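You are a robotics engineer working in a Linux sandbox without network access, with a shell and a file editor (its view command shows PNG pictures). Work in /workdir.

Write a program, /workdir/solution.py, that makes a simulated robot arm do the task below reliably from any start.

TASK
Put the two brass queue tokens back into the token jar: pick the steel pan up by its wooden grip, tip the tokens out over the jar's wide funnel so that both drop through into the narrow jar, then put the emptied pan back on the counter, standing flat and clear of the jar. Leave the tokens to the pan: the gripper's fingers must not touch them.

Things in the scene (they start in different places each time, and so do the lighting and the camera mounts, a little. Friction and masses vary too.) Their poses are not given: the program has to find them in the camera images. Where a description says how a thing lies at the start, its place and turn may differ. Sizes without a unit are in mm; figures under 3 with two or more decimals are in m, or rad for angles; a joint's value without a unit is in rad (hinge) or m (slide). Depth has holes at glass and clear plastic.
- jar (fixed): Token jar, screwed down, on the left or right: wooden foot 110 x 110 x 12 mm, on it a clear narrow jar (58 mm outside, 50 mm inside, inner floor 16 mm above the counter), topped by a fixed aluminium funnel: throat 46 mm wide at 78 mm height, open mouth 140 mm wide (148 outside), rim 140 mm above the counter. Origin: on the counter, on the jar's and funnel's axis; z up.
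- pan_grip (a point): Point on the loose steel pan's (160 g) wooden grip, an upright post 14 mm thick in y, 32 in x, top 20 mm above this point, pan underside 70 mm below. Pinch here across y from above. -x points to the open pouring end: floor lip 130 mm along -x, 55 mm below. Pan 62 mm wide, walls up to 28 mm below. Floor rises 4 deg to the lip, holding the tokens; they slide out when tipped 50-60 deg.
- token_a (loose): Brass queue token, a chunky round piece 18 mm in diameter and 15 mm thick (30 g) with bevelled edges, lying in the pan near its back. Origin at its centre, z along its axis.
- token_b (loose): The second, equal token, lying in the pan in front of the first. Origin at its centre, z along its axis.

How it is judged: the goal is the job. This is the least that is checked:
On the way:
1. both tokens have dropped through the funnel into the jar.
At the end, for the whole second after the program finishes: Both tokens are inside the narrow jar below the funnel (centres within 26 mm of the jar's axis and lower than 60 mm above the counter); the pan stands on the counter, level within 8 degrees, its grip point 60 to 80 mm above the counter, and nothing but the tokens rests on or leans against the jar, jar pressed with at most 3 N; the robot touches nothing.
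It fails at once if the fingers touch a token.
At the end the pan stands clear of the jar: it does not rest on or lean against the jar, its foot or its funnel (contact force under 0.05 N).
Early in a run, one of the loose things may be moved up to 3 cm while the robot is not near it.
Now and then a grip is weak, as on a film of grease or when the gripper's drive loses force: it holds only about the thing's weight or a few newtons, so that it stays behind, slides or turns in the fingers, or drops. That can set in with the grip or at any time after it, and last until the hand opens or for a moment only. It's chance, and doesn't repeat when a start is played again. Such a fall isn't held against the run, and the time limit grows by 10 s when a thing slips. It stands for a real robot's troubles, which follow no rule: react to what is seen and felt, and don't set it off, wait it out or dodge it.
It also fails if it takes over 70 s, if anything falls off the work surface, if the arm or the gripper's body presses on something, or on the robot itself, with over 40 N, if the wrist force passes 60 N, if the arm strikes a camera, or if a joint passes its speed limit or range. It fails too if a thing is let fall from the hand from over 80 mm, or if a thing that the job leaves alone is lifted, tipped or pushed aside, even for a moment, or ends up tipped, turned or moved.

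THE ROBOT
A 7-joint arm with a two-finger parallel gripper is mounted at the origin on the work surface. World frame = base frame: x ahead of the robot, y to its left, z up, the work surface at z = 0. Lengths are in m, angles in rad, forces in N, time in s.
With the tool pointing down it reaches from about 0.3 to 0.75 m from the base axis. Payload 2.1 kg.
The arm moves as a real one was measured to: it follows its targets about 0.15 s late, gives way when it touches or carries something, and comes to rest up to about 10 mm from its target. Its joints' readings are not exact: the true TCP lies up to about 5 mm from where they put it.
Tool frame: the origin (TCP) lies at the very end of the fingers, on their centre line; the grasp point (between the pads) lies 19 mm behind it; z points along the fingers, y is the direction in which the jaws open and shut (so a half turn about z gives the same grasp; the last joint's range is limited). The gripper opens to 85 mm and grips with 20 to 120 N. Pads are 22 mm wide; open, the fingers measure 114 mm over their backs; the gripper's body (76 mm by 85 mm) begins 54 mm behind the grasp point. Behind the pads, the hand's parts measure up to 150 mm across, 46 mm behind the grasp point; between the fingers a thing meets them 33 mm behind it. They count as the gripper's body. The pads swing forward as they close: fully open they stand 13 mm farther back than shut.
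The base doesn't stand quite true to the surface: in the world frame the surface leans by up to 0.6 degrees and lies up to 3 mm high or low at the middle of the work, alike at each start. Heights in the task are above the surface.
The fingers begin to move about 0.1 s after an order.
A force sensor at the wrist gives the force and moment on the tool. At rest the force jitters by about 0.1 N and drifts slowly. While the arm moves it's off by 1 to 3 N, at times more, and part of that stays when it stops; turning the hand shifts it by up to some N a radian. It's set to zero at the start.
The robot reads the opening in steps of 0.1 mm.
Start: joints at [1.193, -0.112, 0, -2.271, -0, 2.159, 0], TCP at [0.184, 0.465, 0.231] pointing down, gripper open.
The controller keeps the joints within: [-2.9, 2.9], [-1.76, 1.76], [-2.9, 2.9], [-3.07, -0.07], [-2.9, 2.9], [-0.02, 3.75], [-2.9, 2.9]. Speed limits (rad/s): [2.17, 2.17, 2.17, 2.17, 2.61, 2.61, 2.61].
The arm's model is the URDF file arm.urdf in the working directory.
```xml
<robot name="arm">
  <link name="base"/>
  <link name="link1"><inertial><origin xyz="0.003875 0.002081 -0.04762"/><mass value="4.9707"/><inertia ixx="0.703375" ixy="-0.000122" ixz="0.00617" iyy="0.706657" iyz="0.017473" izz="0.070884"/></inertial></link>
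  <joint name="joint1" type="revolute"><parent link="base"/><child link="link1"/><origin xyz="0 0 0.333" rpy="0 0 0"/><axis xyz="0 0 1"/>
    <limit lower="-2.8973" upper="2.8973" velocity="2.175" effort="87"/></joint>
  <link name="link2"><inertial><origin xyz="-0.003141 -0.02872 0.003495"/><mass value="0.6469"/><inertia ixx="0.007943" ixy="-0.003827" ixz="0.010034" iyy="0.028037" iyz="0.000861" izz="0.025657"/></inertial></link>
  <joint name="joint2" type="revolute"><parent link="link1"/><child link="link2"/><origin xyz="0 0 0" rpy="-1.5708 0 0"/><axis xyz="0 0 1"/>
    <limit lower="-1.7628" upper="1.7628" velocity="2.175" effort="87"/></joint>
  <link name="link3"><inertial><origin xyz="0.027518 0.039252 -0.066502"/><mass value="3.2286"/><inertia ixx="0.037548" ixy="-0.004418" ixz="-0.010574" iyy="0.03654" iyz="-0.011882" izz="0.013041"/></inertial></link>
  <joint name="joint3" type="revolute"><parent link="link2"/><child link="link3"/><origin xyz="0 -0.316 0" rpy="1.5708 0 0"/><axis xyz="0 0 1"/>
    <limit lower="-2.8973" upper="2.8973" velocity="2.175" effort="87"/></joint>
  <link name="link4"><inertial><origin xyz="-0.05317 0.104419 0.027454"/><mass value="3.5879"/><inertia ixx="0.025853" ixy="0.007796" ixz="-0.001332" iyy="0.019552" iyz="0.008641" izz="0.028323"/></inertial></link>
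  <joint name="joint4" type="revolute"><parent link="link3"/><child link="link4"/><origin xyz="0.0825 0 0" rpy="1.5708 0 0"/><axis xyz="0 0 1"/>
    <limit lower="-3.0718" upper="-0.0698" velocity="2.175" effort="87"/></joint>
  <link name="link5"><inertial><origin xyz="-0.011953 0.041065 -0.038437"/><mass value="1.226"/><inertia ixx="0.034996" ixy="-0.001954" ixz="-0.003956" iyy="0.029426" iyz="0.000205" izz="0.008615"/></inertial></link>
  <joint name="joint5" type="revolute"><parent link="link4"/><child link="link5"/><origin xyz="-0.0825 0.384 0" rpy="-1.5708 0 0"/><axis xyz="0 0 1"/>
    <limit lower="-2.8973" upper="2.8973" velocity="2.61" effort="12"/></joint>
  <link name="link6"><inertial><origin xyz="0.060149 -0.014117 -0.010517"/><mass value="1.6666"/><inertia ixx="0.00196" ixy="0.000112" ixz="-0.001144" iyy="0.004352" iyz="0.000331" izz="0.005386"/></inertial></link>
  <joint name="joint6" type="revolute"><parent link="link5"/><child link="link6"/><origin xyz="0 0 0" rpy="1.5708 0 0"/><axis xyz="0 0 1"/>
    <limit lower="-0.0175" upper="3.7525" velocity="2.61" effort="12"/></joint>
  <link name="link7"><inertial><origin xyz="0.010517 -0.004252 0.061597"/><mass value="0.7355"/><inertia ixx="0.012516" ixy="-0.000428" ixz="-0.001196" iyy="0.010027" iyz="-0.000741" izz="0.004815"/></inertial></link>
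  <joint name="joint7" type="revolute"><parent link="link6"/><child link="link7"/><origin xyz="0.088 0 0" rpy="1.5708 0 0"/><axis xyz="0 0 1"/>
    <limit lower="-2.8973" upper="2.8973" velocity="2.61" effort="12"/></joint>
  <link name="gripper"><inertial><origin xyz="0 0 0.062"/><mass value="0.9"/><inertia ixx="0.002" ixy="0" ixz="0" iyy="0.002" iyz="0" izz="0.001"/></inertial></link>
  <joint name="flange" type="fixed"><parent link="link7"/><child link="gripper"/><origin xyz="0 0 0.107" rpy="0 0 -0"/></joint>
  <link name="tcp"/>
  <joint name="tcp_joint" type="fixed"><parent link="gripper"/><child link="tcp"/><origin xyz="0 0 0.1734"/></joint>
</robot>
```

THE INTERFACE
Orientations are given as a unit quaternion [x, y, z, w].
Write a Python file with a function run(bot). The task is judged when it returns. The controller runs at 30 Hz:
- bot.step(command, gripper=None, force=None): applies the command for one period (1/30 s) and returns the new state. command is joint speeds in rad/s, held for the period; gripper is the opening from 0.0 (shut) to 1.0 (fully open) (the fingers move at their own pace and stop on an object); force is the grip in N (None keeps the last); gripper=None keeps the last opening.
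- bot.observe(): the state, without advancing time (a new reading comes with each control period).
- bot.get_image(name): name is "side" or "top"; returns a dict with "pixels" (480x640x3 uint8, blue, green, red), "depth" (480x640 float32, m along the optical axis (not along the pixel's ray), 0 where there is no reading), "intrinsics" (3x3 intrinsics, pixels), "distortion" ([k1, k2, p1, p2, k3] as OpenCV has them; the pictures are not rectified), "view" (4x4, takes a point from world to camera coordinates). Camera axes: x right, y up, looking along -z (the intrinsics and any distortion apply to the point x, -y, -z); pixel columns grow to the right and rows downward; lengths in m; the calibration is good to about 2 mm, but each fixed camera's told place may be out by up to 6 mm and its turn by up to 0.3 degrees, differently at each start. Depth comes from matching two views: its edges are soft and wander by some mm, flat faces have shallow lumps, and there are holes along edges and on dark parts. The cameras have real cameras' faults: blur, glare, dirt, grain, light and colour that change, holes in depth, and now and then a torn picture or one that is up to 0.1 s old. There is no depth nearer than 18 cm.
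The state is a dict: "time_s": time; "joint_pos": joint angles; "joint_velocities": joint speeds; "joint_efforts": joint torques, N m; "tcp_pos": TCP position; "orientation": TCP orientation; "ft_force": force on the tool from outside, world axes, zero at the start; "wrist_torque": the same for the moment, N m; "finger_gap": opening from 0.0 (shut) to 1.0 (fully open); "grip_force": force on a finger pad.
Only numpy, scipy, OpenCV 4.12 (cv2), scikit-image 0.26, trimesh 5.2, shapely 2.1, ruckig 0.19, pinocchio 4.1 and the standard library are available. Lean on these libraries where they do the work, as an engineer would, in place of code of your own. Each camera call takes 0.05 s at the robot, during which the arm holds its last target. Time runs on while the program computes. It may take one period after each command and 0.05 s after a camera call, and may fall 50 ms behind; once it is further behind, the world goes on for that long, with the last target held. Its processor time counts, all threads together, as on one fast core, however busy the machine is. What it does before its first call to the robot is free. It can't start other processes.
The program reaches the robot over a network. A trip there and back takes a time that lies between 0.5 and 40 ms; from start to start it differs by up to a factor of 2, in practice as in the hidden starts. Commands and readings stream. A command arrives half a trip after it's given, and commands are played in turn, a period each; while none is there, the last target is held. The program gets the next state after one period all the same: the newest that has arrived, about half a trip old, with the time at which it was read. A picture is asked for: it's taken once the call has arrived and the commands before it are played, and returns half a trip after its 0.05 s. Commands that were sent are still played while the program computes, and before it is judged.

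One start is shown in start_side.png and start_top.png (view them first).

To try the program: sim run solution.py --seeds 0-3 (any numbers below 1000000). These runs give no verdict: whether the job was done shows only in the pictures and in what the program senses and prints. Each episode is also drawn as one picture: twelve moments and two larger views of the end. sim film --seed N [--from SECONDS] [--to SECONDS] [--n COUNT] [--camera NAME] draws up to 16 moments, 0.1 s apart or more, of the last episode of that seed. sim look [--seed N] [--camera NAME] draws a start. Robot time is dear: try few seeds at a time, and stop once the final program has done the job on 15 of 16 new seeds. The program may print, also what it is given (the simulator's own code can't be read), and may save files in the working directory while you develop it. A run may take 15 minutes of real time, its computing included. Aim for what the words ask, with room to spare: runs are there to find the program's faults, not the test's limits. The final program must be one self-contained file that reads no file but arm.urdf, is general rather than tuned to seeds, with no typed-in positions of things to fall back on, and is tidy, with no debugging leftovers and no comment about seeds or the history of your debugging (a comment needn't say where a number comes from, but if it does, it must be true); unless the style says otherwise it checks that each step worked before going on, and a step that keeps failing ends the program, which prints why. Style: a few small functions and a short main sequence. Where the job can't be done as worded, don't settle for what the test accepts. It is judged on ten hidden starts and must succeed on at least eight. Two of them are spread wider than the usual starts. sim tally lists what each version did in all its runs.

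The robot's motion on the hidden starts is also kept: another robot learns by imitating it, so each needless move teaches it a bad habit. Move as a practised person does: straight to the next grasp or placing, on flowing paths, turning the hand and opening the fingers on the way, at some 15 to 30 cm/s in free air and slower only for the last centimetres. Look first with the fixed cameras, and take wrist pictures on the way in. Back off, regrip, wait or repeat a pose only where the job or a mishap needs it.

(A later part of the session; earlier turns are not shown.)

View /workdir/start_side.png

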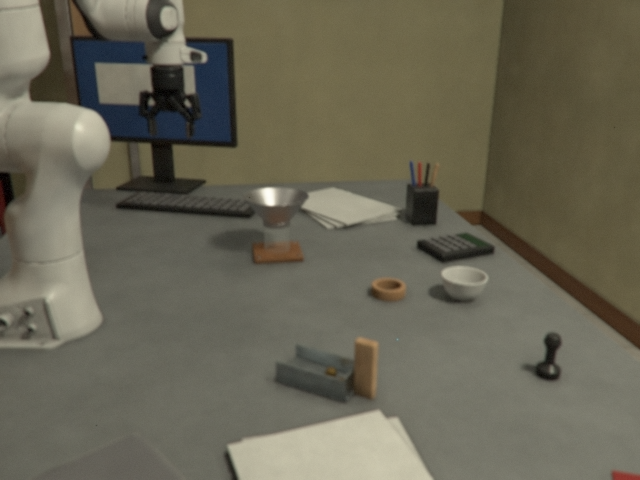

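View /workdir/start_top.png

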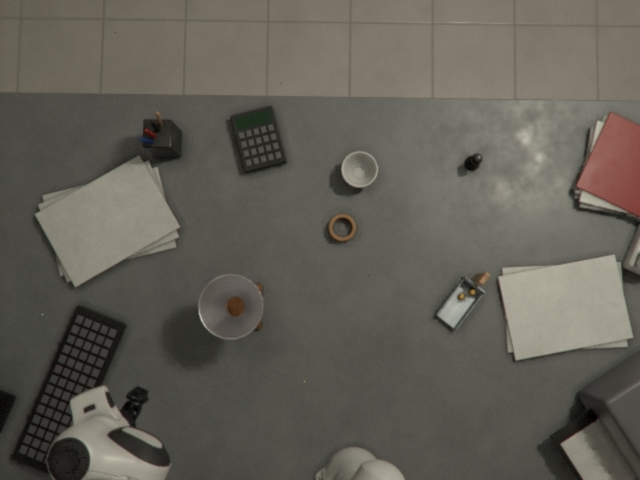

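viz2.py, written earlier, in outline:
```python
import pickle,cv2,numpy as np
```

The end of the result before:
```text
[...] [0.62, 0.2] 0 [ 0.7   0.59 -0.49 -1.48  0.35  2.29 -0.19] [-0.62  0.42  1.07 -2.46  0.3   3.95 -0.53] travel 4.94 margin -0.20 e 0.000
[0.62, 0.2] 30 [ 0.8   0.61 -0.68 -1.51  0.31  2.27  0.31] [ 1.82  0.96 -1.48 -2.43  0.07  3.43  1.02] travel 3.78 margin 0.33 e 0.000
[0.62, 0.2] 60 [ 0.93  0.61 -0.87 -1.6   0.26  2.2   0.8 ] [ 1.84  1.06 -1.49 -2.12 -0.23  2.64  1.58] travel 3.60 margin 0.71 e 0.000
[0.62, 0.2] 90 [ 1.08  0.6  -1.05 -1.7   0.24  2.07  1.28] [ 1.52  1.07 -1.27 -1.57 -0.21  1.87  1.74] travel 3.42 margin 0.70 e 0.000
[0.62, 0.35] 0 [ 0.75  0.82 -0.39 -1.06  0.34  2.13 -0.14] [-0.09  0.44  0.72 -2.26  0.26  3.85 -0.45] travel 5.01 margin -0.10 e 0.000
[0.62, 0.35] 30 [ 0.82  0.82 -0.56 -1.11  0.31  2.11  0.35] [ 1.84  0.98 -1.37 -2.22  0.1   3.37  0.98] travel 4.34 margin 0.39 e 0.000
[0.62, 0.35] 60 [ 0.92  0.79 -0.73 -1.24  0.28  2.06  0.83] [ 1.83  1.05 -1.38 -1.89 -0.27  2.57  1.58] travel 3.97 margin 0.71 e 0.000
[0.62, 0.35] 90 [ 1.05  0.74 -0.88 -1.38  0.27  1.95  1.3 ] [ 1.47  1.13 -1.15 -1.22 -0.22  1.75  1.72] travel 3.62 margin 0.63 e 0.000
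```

```bash
cd /workdir; cat > vis.py <<'E'
import cv2
import numpy as np
from scipy import ndimage

POST_TOP = 0.090
RIM_Z, RIM_R = 0.140, 0.072
WORK_X, WORK_Y = (0.25, 0.85), (-0.55, 0.55)


class View:
    """One picture, with its depth as world points whose z is the height above the counter."""
    rays = {}

    def __init__(self, bot, name, counter=None):
        shot = bot.get_image(name)
        self.pixels, self.K, self.view = shot["pixels"], shot["intrinsics"], shot["view"]
        self.k1 = shot["distortion"][0]
        self.dist = np.asarray(shot["distortion"], float)
        pose = np.linalg.inv(self.view)
        self.eye = pose[:3, 3]
        if name not in self.rays:
            grid = np.mgrid[:480, :640][::-1].reshape(2, -1).T.astype(np.float32)
            xy = cv2.undistortPoints(grid[:, None], self.K, self.dist).reshape(480, 640, 2)
            self.rays[name] = np.dstack([xy[..., 0], -xy[..., 1], -np.ones((480, 640), np.float32)]) @ pose[:3, :3].T.astype(np.float32)
        self.ray = self.rays[name]
        self.depth = np.where(shot["depth"] > 0, shot["depth"], np.nan)
        self.points = self.ray * self.depth[..., None] + self.eye.astype(np.float32)
        p = self.points[::6, ::6].reshape(-1, 3)
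        p = p[(abs(p[:, 0] - .48) < .28) & (abs(p[:, 1]) < .45) & (abs(p[:, 2]) < .04)]
        A, near = np.c_[p[:, :2], np.ones(len(p))], np.ones(len(p), bool)
        for band in (0.015, 0.01, 0.008, 0.008):
            plane = np.linalg.lstsq(A[near], p[near, 2], rcond=None)[0]
            near = abs(A @ plane - p[:, 2]) < band
        self.height = self.points @ np.float32([-plane[0], -plane[1], 1]) - np.float32(plane[2])

    def project(self, points):
        c = (points @ self.view[:3, :3].T + self.view[:3, 3]) * [1, -1, -1]
        xy = c[..., :2] / c[..., 2:]
        xy = xy * (1 + self.k1 * (xy ** 2).sum(-1, keepdims=True))
        return xy * self.K[[0, 1], [0, 1]] + self.K[:2, 2]

    def sample(self, image, points):
        uv = self.project(points).astype(np.float32)
        return cv2.remap(image, uv, None, cv2.INTER_LINEAR, borderMode=cv2.BORDER_REPLICATE)

    def at_height(self, u, v, z):
        ray = cv2.getRectSubPix(self.ray[..., 0].copy(), (1, 1), (u, v))
        ray = np.array([ndimage.map_coordinates(self.ray[..., i], [[v], [u]], order=1)[0] for i in range(3)])
        return self.eye + ray * (z - self.eye[2]) / ray[2]
E
cat > t3.py <<'E'
from viz2 import *
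import vis
class B:
    def __init__(s,d,k=0):s.d=d;s.k=k
    def get_image(s,n):return s.d[n][s.k]
def warm(px):
    f=cv2.GaussianBlur(px.astype(np.float32),(0,0),.7)+5
    w=np.log(f[...,2]/f[...,0]);return w-np.median(w[200:400:4,150:500:4])
if __name__=='__main__':
  rows=[]
  for n,hh in(('top',45),('side',64)):
    a=[]
    for d,(u,v) in zip(D,pans[n]):
        w=warm(d[n][0]['pixels']);c=cv2.applyColorMap(np.clip(w*255,0,255).astype(np.uint8),cv2.COLORMAP_TURBO)
        a.append(cv2.resize(c[v-hh:v+hh,u-hh:u+hh],(250,250),interpolation=cv2.INTER_NEAREST))
    rows.append(np.hstack(a))
  cv2.imwrite('w.png',np.vstack(rows))
E
python3 t3.py
```

View /workdir/w.png

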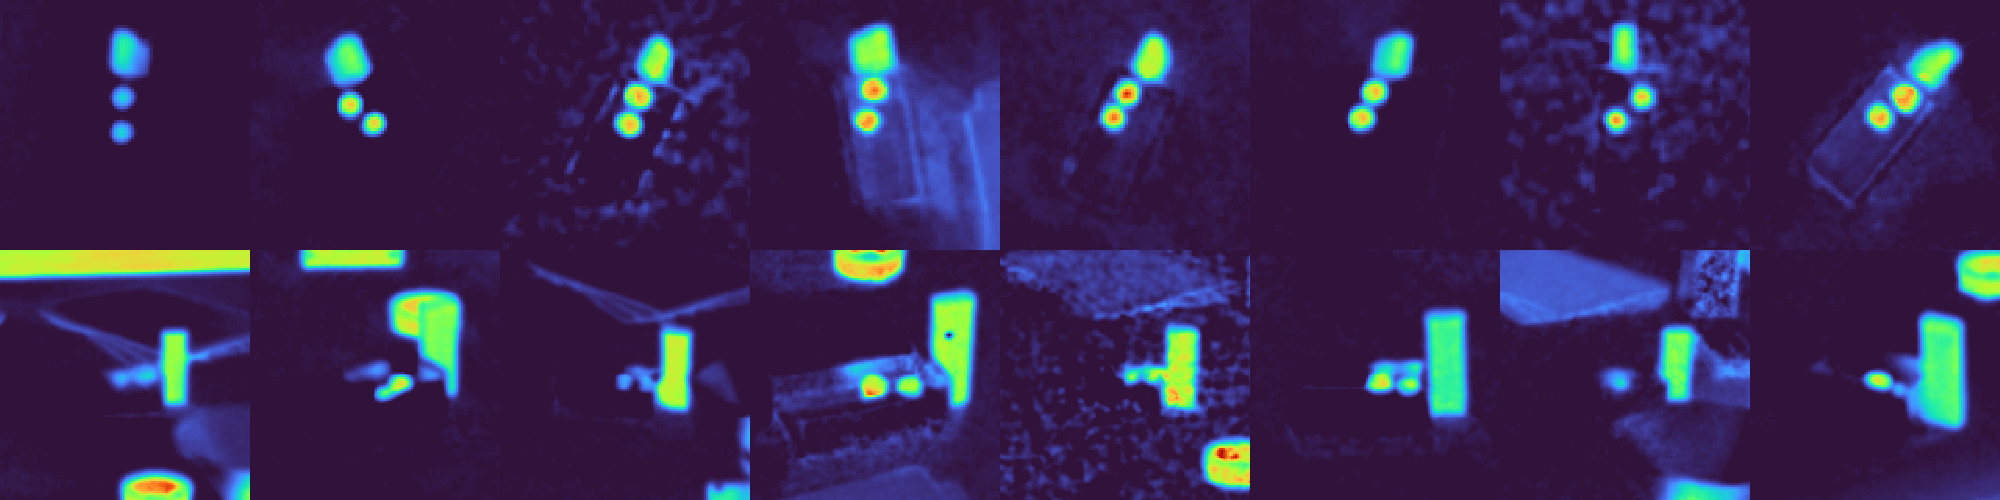

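```bash
cd /workdir; cat > vis.py <<'E'
import cv2
import numpy as np
from scipy import ndimage
from scipy.spatial.transform import Rotation

# Sizes in the pan's frame (origin at the grip point) and of the funnel.
GRIP_Z, POST_TOP, POST_HALF = 0.070, 0.090, np.array([0.016, 0.007])
LIP, HEEL = np.array([-0.130, 0, -0.055]), np.array([-0.130, 0, -0.070])
RIM_Z, RIM_R = 0.140, 0.072


class Failed(Exception):
    """A step of the job could not be done."""


def grid(xs, ys, zs):
    return np.squeeze(np.stack(np.meshgrid(xs, ys, zs, indexing="ij"), -1))


def turn(yaw, tilt=0.0):
    """The pan's orientation: a heading, and a tilt that lowers the lip."""
    return Rotation.from_euler("ZY", [yaw, -tilt]).as_matrix()


class View:
    """One picture: world points, height above the counter, and how orange each pixel is."""
    rays = {}

    def __init__(self, bot, name):
        shot = bot.get_image(name)
        self.K, self.view, self.lens = shot["intrinsics"], shot["view"], np.asarray(shot["distortion"], float)
        pose = np.linalg.inv(self.view).astype(np.float32)
        self.eye = pose[:3, 3]
        if name not in self.rays:
            x, y = cv2.initInverseRectificationMap(self.K, self.lens, None, np.eye(3), (640, 480), cv2.CV_32FC1)
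            self.rays[name] = cv2.transform(np.dstack([x, -y, -np.ones_like(x)]), pose[:3, :3])
        self.ray = self.rays[name]
        depth = np.where(shot["depth"] > 0, shot["depth"], np.float32("nan"))
        self.points = cv2.transform(self.ray * depth[..., None], np.c_[np.eye(3), self.eye])
        sparse = self.points[::8, ::8]
        counter = (abs(sparse - [0.48, 0, 0]) < [0.28, 0.45, 0.04]).all(-1)
        A, z = np.c_[sparse[counter][:, :2], np.ones(counter.sum())], sparse[counter][:, 2]
        near = np.ones(len(z), bool)
        for band in (0.015, 0.01, 0.008, 0.008):
            plane = np.linalg.lstsq(A[near], z[near], rcond=None)[0]
            near = abs(A @ plane - z) < band
        self.height = cv2.transform(self.points, np.array([[-plane[0], -plane[1], 1, -plane[2]]]))
        blue, self.grey, red = cv2.split(cv2.GaussianBlur(shot["pixels"].astype(np.float32), (3, 3), 0.6) + 5)
        self.warm = cv2.log(red / blue)
        self.warm -= np.median(self.warm[::8, ::8][counter])

    def project(self, points):
        c = (points @ self.view[:3, :3].T + self.view[:3, 3]) * [1, -1, -1]
        xy = c[..., :2] / c[..., 2:]
        xy *= 1 + self.lens[0] * (xy ** 2).sum(-1, keepdims=True)
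        return (xy * np.diag(self.K)[:2] + self.K[:2, 2]).astype(np.float32)

    def sample(self, image, points):
        """The image's values where a 2-D array of world points falls."""
        return cv2.remap(image, self.project(points), None, cv2.INTER_LINEAR, borderMode=cv2.BORDER_REPLICATE)


def find_jar(top):
    """The funnel's axis: a raised cone in the depth picture, then its rim in the colour picture."""
    step = 0.005
    plane = grid(np.arange(0.2, 0.9, step), np.arange(-0.6, 0.6, step), RIM_Z - 0.02)
    height = np.nan_to_num(top.sample(top.height, plane), nan=0.06)
    r = np.hypot(*np.mgrid[-22:23, -22:23]) * step
    ring, outside = (r > 0.035) & (r < 0.062), (r > 0.088) & (r < 0.11)
    cone = np.float32(abs(height - 0.115) < 0.035)
    score = cv2.filter2D(cone, -1, ring / ring.sum()) - cv2.filter2D(np.float32(height > 0.07), -1, outside / outside.sum())
    if score.max() < 0.6:
        return None
    rough = plane[score > score.max() - 0.05].mean(0)
    angles, shifts = np.linspace(0, 2 * np.pi, 60, endpoint=False), np.arange(-0.012, 0.0125, 0.001)
    centres = grid(rough[0] + shifts, rough[1] + shifts, RIM_Z).reshape(-1, 1, 3)
    spokes = np.c_[np.cos(angles), np.sin(angles), 0 * angles]
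    inner, rim, outer = (top.sample(top.grey, centres + (RIM_R + d) * spokes) for d in (-0.004, 0, 0.004))
    return centres[np.argmax(np.clip(2 * rim - inner - outer, -20, 20).sum(1)), 0, :2]


def match_body(top, post):
    """How well a pan's low body stands out of the counter beside this post, and on which heading."""
    yaws = np.radians(np.arange(-180, 180, 6))
    turns = Rotation.from_euler("z", yaws[:, None]).as_matrix()
    body = grid(np.linspace(-0.12, -0.03, 12), np.linspace(-0.024, 0.024, 7), 0).reshape(-1, 3)
    beside = grid(np.linspace(-0.13, -0.02, 16), [-0.052, -0.044, 0.044, 0.052], 0).reshape(-1, 3)
    inside, outside = (np.nan_to_num(top.sample(top.height, np.r_[post, 0.02] + p @ turns.transpose(0, 2, 1)), nan=0.01)
                       for p in (body, beside))
    score = (np.clip(inside, -0.01, 0.025) - np.clip(inside - 0.045, 0, 0.05)).mean(1) - np.clip(outside, -0.01, 0.025).mean(1)
    score = ndimage.gaussian_filter1d(score, 1, mode="wrap")
    return score.max(), yaws[score.argmax()]


def fit_heading(top, post, yaw):
    """The heading on which the edges of the pan's walls line up best."""
    yaws = yaw + np.radians(np.arange(-15, 15.1, 0.75))
    patch = grid(np.linspace(-0.125, -0.025, 26), np.arange(-0.045, 0.0451, 0.0015), 0)
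    turns = Rotation.from_euler("z", yaws[:, None]).as_matrix()
    points = np.r_[post, 0.035] + patch.reshape(-1, 3) @ turns.transpose(0, 2, 1)
    across = np.median(top.sample(top.grey, points).reshape(len(yaws), *patch.shape[:2]), axis=1)
    sharpness = (np.diff(across, axis=1) ** 2).sum(1)
    return yaws[ndimage.gaussian_filter1d(sharpness, 1.5).argmax()]


def fit_post(view, post, yaw, shifts, lowest):
    """Of the shifts offered, the place where the post's outline has orange inside and none outside."""
    corners = grid(*np.outer(POST_HALF, [-1, 1]), [lowest, POST_TOP]).reshape(-1, 3) @ turn(yaw).T + np.r_[post, 0]
    hull = cv2.convexHull(view.project(corners))[:, 0]
    sides = np.roll(hull, -1, 0) - hull
    lengths = np.linalg.norm(sides, axis=1)
    counts = np.round(lengths * 2).astype(int)
    outline = np.concatenate([a + s * (np.arange(n)[:, None] + 0.5) / n for a, s, n in zip(hull, sides, counts) if n])
    normals = np.repeat(sides[:, ::-1] * [1, -1] / lengths[:, None], counts, axis=0)
    centre = np.r_[post, 0.06]
    moved = view.project(centre + np.c_[shifts, np.zeros(len(shifts))]) - view.project(centre)
    inside, outside = (cv2.remap(view.warm, np.float32(moved[:, None] + outline + d * normals), None, cv2.INTER_LINEAR)
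                       for d in (-1.2, 1.2))
    score = np.clip(inside - outside, -0.1, 0.4).mean(1)
    return post + shifts[score.argmax()], score.max()


def find_pan(top, jar):
    """The grip's place and the pan's heading from above, or None."""
    tall = cv2.dilate(np.uint8(abs(top.height - 0.08) < 0.035), np.ones((3, 3), np.uint8))
    count, _, stats, centres = cv2.connectedComponentsWithStats(tall & np.uint8(top.warm > 0.17))
    found = []
    for (u, v), area in zip(centres[1:], stats[1:, cv2.CC_STAT_AREA]):
        ray = top.ray[round(v), round(u)]
        post = (top.eye + ray * (GRIP_Z - top.eye[2]) / ray[2])[:2].astype(float)
        if 15 < area < 350 and 0.25 < np.hypot(*post) < 0.85 and post[0] > 0.15 and np.hypot(*(post - jar)) > 0.085:
            found.append((*match_body(top, post), post))
    DBG.append([(round(f[0]*1000,1), f[2].round(2)) for f in found])
    for score, yaw, post in sorted(found, key=lambda f: -f[0])[:1]:
        yaw = fit_heading(top, post, yaw)
        shifts = np.arange(-0.012, 0.0125, 0.001)
        post, contrast = fit_post(top, post, yaw, grid(shifts, shifts, 0).reshape(-1, 3)[:, :2], 0.0)
        DBG.append(round(contrast,2))
        if score > 0.006 and contrast > 0.08:
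            return post, yaw
    return None


def post_from_side(side, post, yaw):
    """The grip's place as the side camera has it, if the post is in sight within 5 cm of `post`."""
    u, v = side.project(np.r_[post, GRIP_Z]).astype(int)
    window = np.s_[max(v - 50, 0):v + 50, max(u - 60, 0):u + 60]
    points = side.points[window]
    near = np.linalg.norm(points[..., :2] - post, axis=-1) < 0.06
    wood = near & (abs(side.height[window] - 0.07) < 0.02) & (side.warm[window] > 0.25)
    if wood.sum() < 40:
        return None
    along = (post - side.eye[:2]) / np.linalg.norm(post - side.eye[:2])
    rough = np.median(points[wood][:, :2], axis=0) + POST_HALF[1] * along
    shifts = np.outer(np.arange(-0.01, 0.0105, 0.0005), [along[1], -along[0]])
    fine, contrast = fit_post(side, rough, yaw, shifts, 0.045)
    DBG.append((wood.sum(),round(contrast,2),((fine-rough)*1000).round(1)))
    return fine if contrast > 0.06 else None
DBG=[]
E
cat > t4.py <<'E'
from t3 import *
from vis import *
import time
np.set_printoptions(precision=1,suppress=True,linewidth=200)
rows=[[],[]]
for d in D:
  for k in range(3):
    t=time.process_time();top=View(B(d,k),'top');t1=time.process_time();side=View(B(d,k),'side');t2=time.process_time()
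    jar=find_jar(top);t3=time.process_time();p,y=find_pan(top,jar);t4=time.process_time();s=post_from_side(side,p,y);t5=time.process_time()
    print(jar*1000,p*1000,'%.1f'%np.degrees(y),None if s is None else (s-p)*1000,np.diff([t,t1,t2,t3,t4,t5])*1000,str(vis.DBG).replace('np.','').replace('float32','').replace('float64',''));vis.DBG.clear()
  for r,vw,n in((0,top,'top'),(1,side,'side')):
    im=cv2.resize(d[n][2]['pixels'],None,fx=4,fy=4,interpolation=cv2.INTER_CUBIC)
    pp=p if r==0 or s is None else s
    for lo,hi in(([-.016,-.007,0],[.016,.007,.09]),([-.13,-.031,0],[-.018,.031,.042])):
      c=grid(*np.c_[lo,hi]).reshape(-1,3)@turn(y).T+np.r_[pp,0]
      for uv in vw.project(c):cv2.circle(im,tuple(int(x) for x in uv*4+1.5),2,(0,255,0),-1)
    u,v=(vw.project(np.r_[p,.04]+turn(y)@[-.05,0,0])*4).astype(int);rows[r].append(im[v-240:v+240,u-240:u+240])
cv2.imwrite('o.png',np.vstack([np.hstack(r[i:i+4]) for r in rows for i in(0,4)]))
E
python3 t4.py
```

View /workdir/o.png

```text
[ 567.7 -159.4] [589.3 311.5] 6.8 [-2.1  7.9] [245.7 188.1  43.8  40.5   3.6] [[((13.2), array([0.6, 0.3]))], (0.13), (int64(142), (0.12), array([ 2.9, -0.6]))]
[ 543.1 -195.1] [589.4 312.2] 3.7 [-4.5  6.5] [34.9 22.4 40.7 39.7  3.7] [[((9.1), array([0.6, 0.3]))], (0.13), (int64(159), (0.13), array([ 2.4, -0.5]))]
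[ 567.5 -159.5] [589.7 311.5] 6.0 [-4.2  7.8] [11.3 12.4 41.5 37.9  3.5] [[((9.2), array([0.6, 0.3]))], (0.13), (int64(150), (0.12), array([ 1.5, -0.3]))]
[564.5 245.5] [ 563.2 -111.1] 21.0 [ 7.4 -5.2] [13.7 17.4 40.3 37.6  4.3] [[((7.6), array([ 0.6, -0.1]))], (0.18), (int64(325), (0.09), array([-2.4,  0.7]))]
[564.5 245.5] [ 563.2 -110.5] 21.0 [ 7.7 -5.7] [31.8 21.1 39.2 35.   3.3] [[((7.6), array([ 0.6, -0.1]))], (0.18), (int64(347), (0.09), array([-2.9,  0.8]))]
[564.6 245.4] [ 563.2 -110.7] 21.0 [ 8.3 -4.7] [11.5 11.  40.2 33.9  3.4] [[((8.9), array([ 0.6, -0.1]))], (0.18), (int64(376), (0.09), array([-2.9,  0.8]))]
[ 601.7 -104.7] [558.2 181.9] -27.0 None [14.9 12.2 40.8 39.3  4. ] [[((9.5), array([0.6, 0.2])), ((7.2), array([0.2, 0.6]))], (0.1), (int64(254), (0.02), array([ 9.8, -2. ]))]
[ 601.7 -105.1] [553.4 179.5] -26.3 None [12.3 17.8 41.8 39.8  3.6] [[((7.1), array([ 0.8, -0.3])), ((7.7), array([0.6, 0.2]))], (0.19), (int64(215), (0.02), array([ 9.8, -2. ]))]
[ 601.5 -104.5] [555.8 181.9] -26.3 None [12.  11.9 41.7 49.4  3.5] [[((7.1), array([ 0.8, -0.3])), ((8.7), array([0.6, 0.2])), ((2.0), array([ 0.6, -0. ]))], (0.13), (int64(173), (0.01), array([ 9.8, -2. ]))]
[564.1 117.1] [ 548.6 -266.1] 8.2 [-1.1 10.3] [14.2 12.2 40.9 42.5  4.3] [[((8.9), array([ 0.6, -0.3])), ((4.3), array([0.3, 0.6]))], (0.15), (int64(534), (0.09), array([ 9.4, -3.3]))]
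[563.8 116.9] [ 548.6 -263.8] 9.8 [-4.6  8.6] [13.2 12.8 42.3 47.6  4.3] [[((12.4), array([ 0.6, -0.3])), ((8.3), array([0.3, 0.7]))], (0.17), (int64(521), (0.1), array([ 6.6, -2.3]))]
[564.7 117.8] [ 548.6 -263.8] 9.8 [-1.2  7.7] [12.2 18.9 42.8 49.5  4.1] [[((10.8), array([ 0.6, -0.3])), ((5.7), array([0.3, 0.6]))], (0.17), (int64(523), (0.1), array([ 9.5, -3.3]))]
Traceback (most recent call last):
  File "/workdir/t4.py", line 9, in <module>
    jar=find_jar(top);t3=time.process_time();p,y=find_pan(top,jar);t4=time.process_time();s=post_from_side(side,p,y);t5=time.process_time()
                                             ^^^
TypeError: cannot unpack non-iterable NoneType object
```

```text
The path /workdir/o.png does not exist. Please provide a valid path.
```

```bash
cd /workdir; sed -i 's/if score > 0.006 and contrast > 0.08/if 1/' vis.py; python3 t4.py | tail -12
```

View /workdir/o.png

```text
[ 631.4 -294.6] [600.3 132.5] -27.0 None [11.3 11.  39.6 40.2  3.9] [[((3.8), array([ 0.7, -0.3])), ((8.2), array([0.6, 0.1]))], (0.04), (int64(137), (0.01), array([ 8.8, -2. ]))]
[ 630.9 -294.1] [600.3 132.5] -27.0 None [11.8 12.  40.9 43.9  3.5] [[((4.9), array([ 0.7, -0.3])), ((11.4), array([0.6, 0.1])), ((2.2), array([ 0.5, -0.3]))], (0.03), (int64(150), (0.01), array([ 1.5, -0.3]))]
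[ 630.9 -294.1] [599.7 130.1] -27.0 None [12.4 12.7 42.9 39.1  3.7] [[((7.1), array([ 0.7, -0.3])), ((10.0), array([0.6, 0.1]))], (0.01), (int64(136), (0.0), array([ 4.9, -1.1]))]
[512.5 281.5] [ 463.1 -138.4] -11.2 [  0.5 -12.6] [19.  13.1 42.2 36.7  3.7] [[((11.1), array([ 0.5, -0.1]))], (0.08), (int64(333), (0.12), array([ 1.5, -0.3]))]
[511.6 283.4] [ 485.6 -110.8] -9.0 [-22.  -40.2] [11.4 11.9 40.4 40.8  4.2] [[((12.0), array([ 0.5, -0.1]))], (0.0), (int64(358), (0.12), array([ 1. , -0.2]))]
[511. 284.] [ 465.7 -133.6] -9.0 [ -2.7 -18.1] [12.5 13.1 41.5 35.5  3.8] [[((11.0), array([ 0.5, -0.1]))], (0.01), (int64(327), (0.12), array([ 2.5, -0.5]))]
[ 584.4 -248.4] [688.4 148.1] -4.5 [-0.3  3.1] [12.4 12.3 40.8 40.1  3.6] [[((9.8), array([0.7, 0.1]))], (0.15), (int64(220), (0.08), array([-9.5,  3. ]))]
[ 585. -249.] [688.4 149.1] 12.0 None [10.9 10.1 34.  36.2  2.6] [[((8.2), array([0.7, 0.1]))], (0.12), (int64(247), (0.05), array([-9.5,  3. ]))]
[ 584.6 -248.6] [688.4 148.1] -4.5 [-1.5  1.8] [11.3 11.7 35.4 42.6  3.3] [[((8.5), array([0.7, 0.1])), ((1.1), array([ 0.2, -0.6]))], (0.14), (int64(224), (0.09), array([-9.5,  3. ]))]
[653.5 157. ] [ 439.3 -237.3] -45.0 [13.3 16.3] [15.3 14.  40.5 44.9  3.6] [[((3.4), array([0.6, 0.1])), ((12.7), array([ 0.4, -0.2]))], (0.04), (int64(436), (0.1), array([-9.8,  1.8]))]
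[653.5 156.5] [ 436.9 -237.2] -39.0 [15.6 16.5] [15.1 12.2 40.  44.4  4.1] [[((5.7), array([0.6, 0.1])), ((12.2), array([ 0.4, -0.2]))], (0.02), (int64(447), (0.1), array([-9.8,  1.7]))]
[653.5 156.8] [ 439.3 -239.6] -39.0 [13.3 20.2] [12.  12.2 41.7 43.3  4. ] [[((3.6), array([0.6, 0.1])), ((11.7), array([ 0.4, -0.2])), ((5.5), array([0.2, 0.6]))], (0.02), (int64(450), (0.09), array([-9.8,  1.8]))]
```

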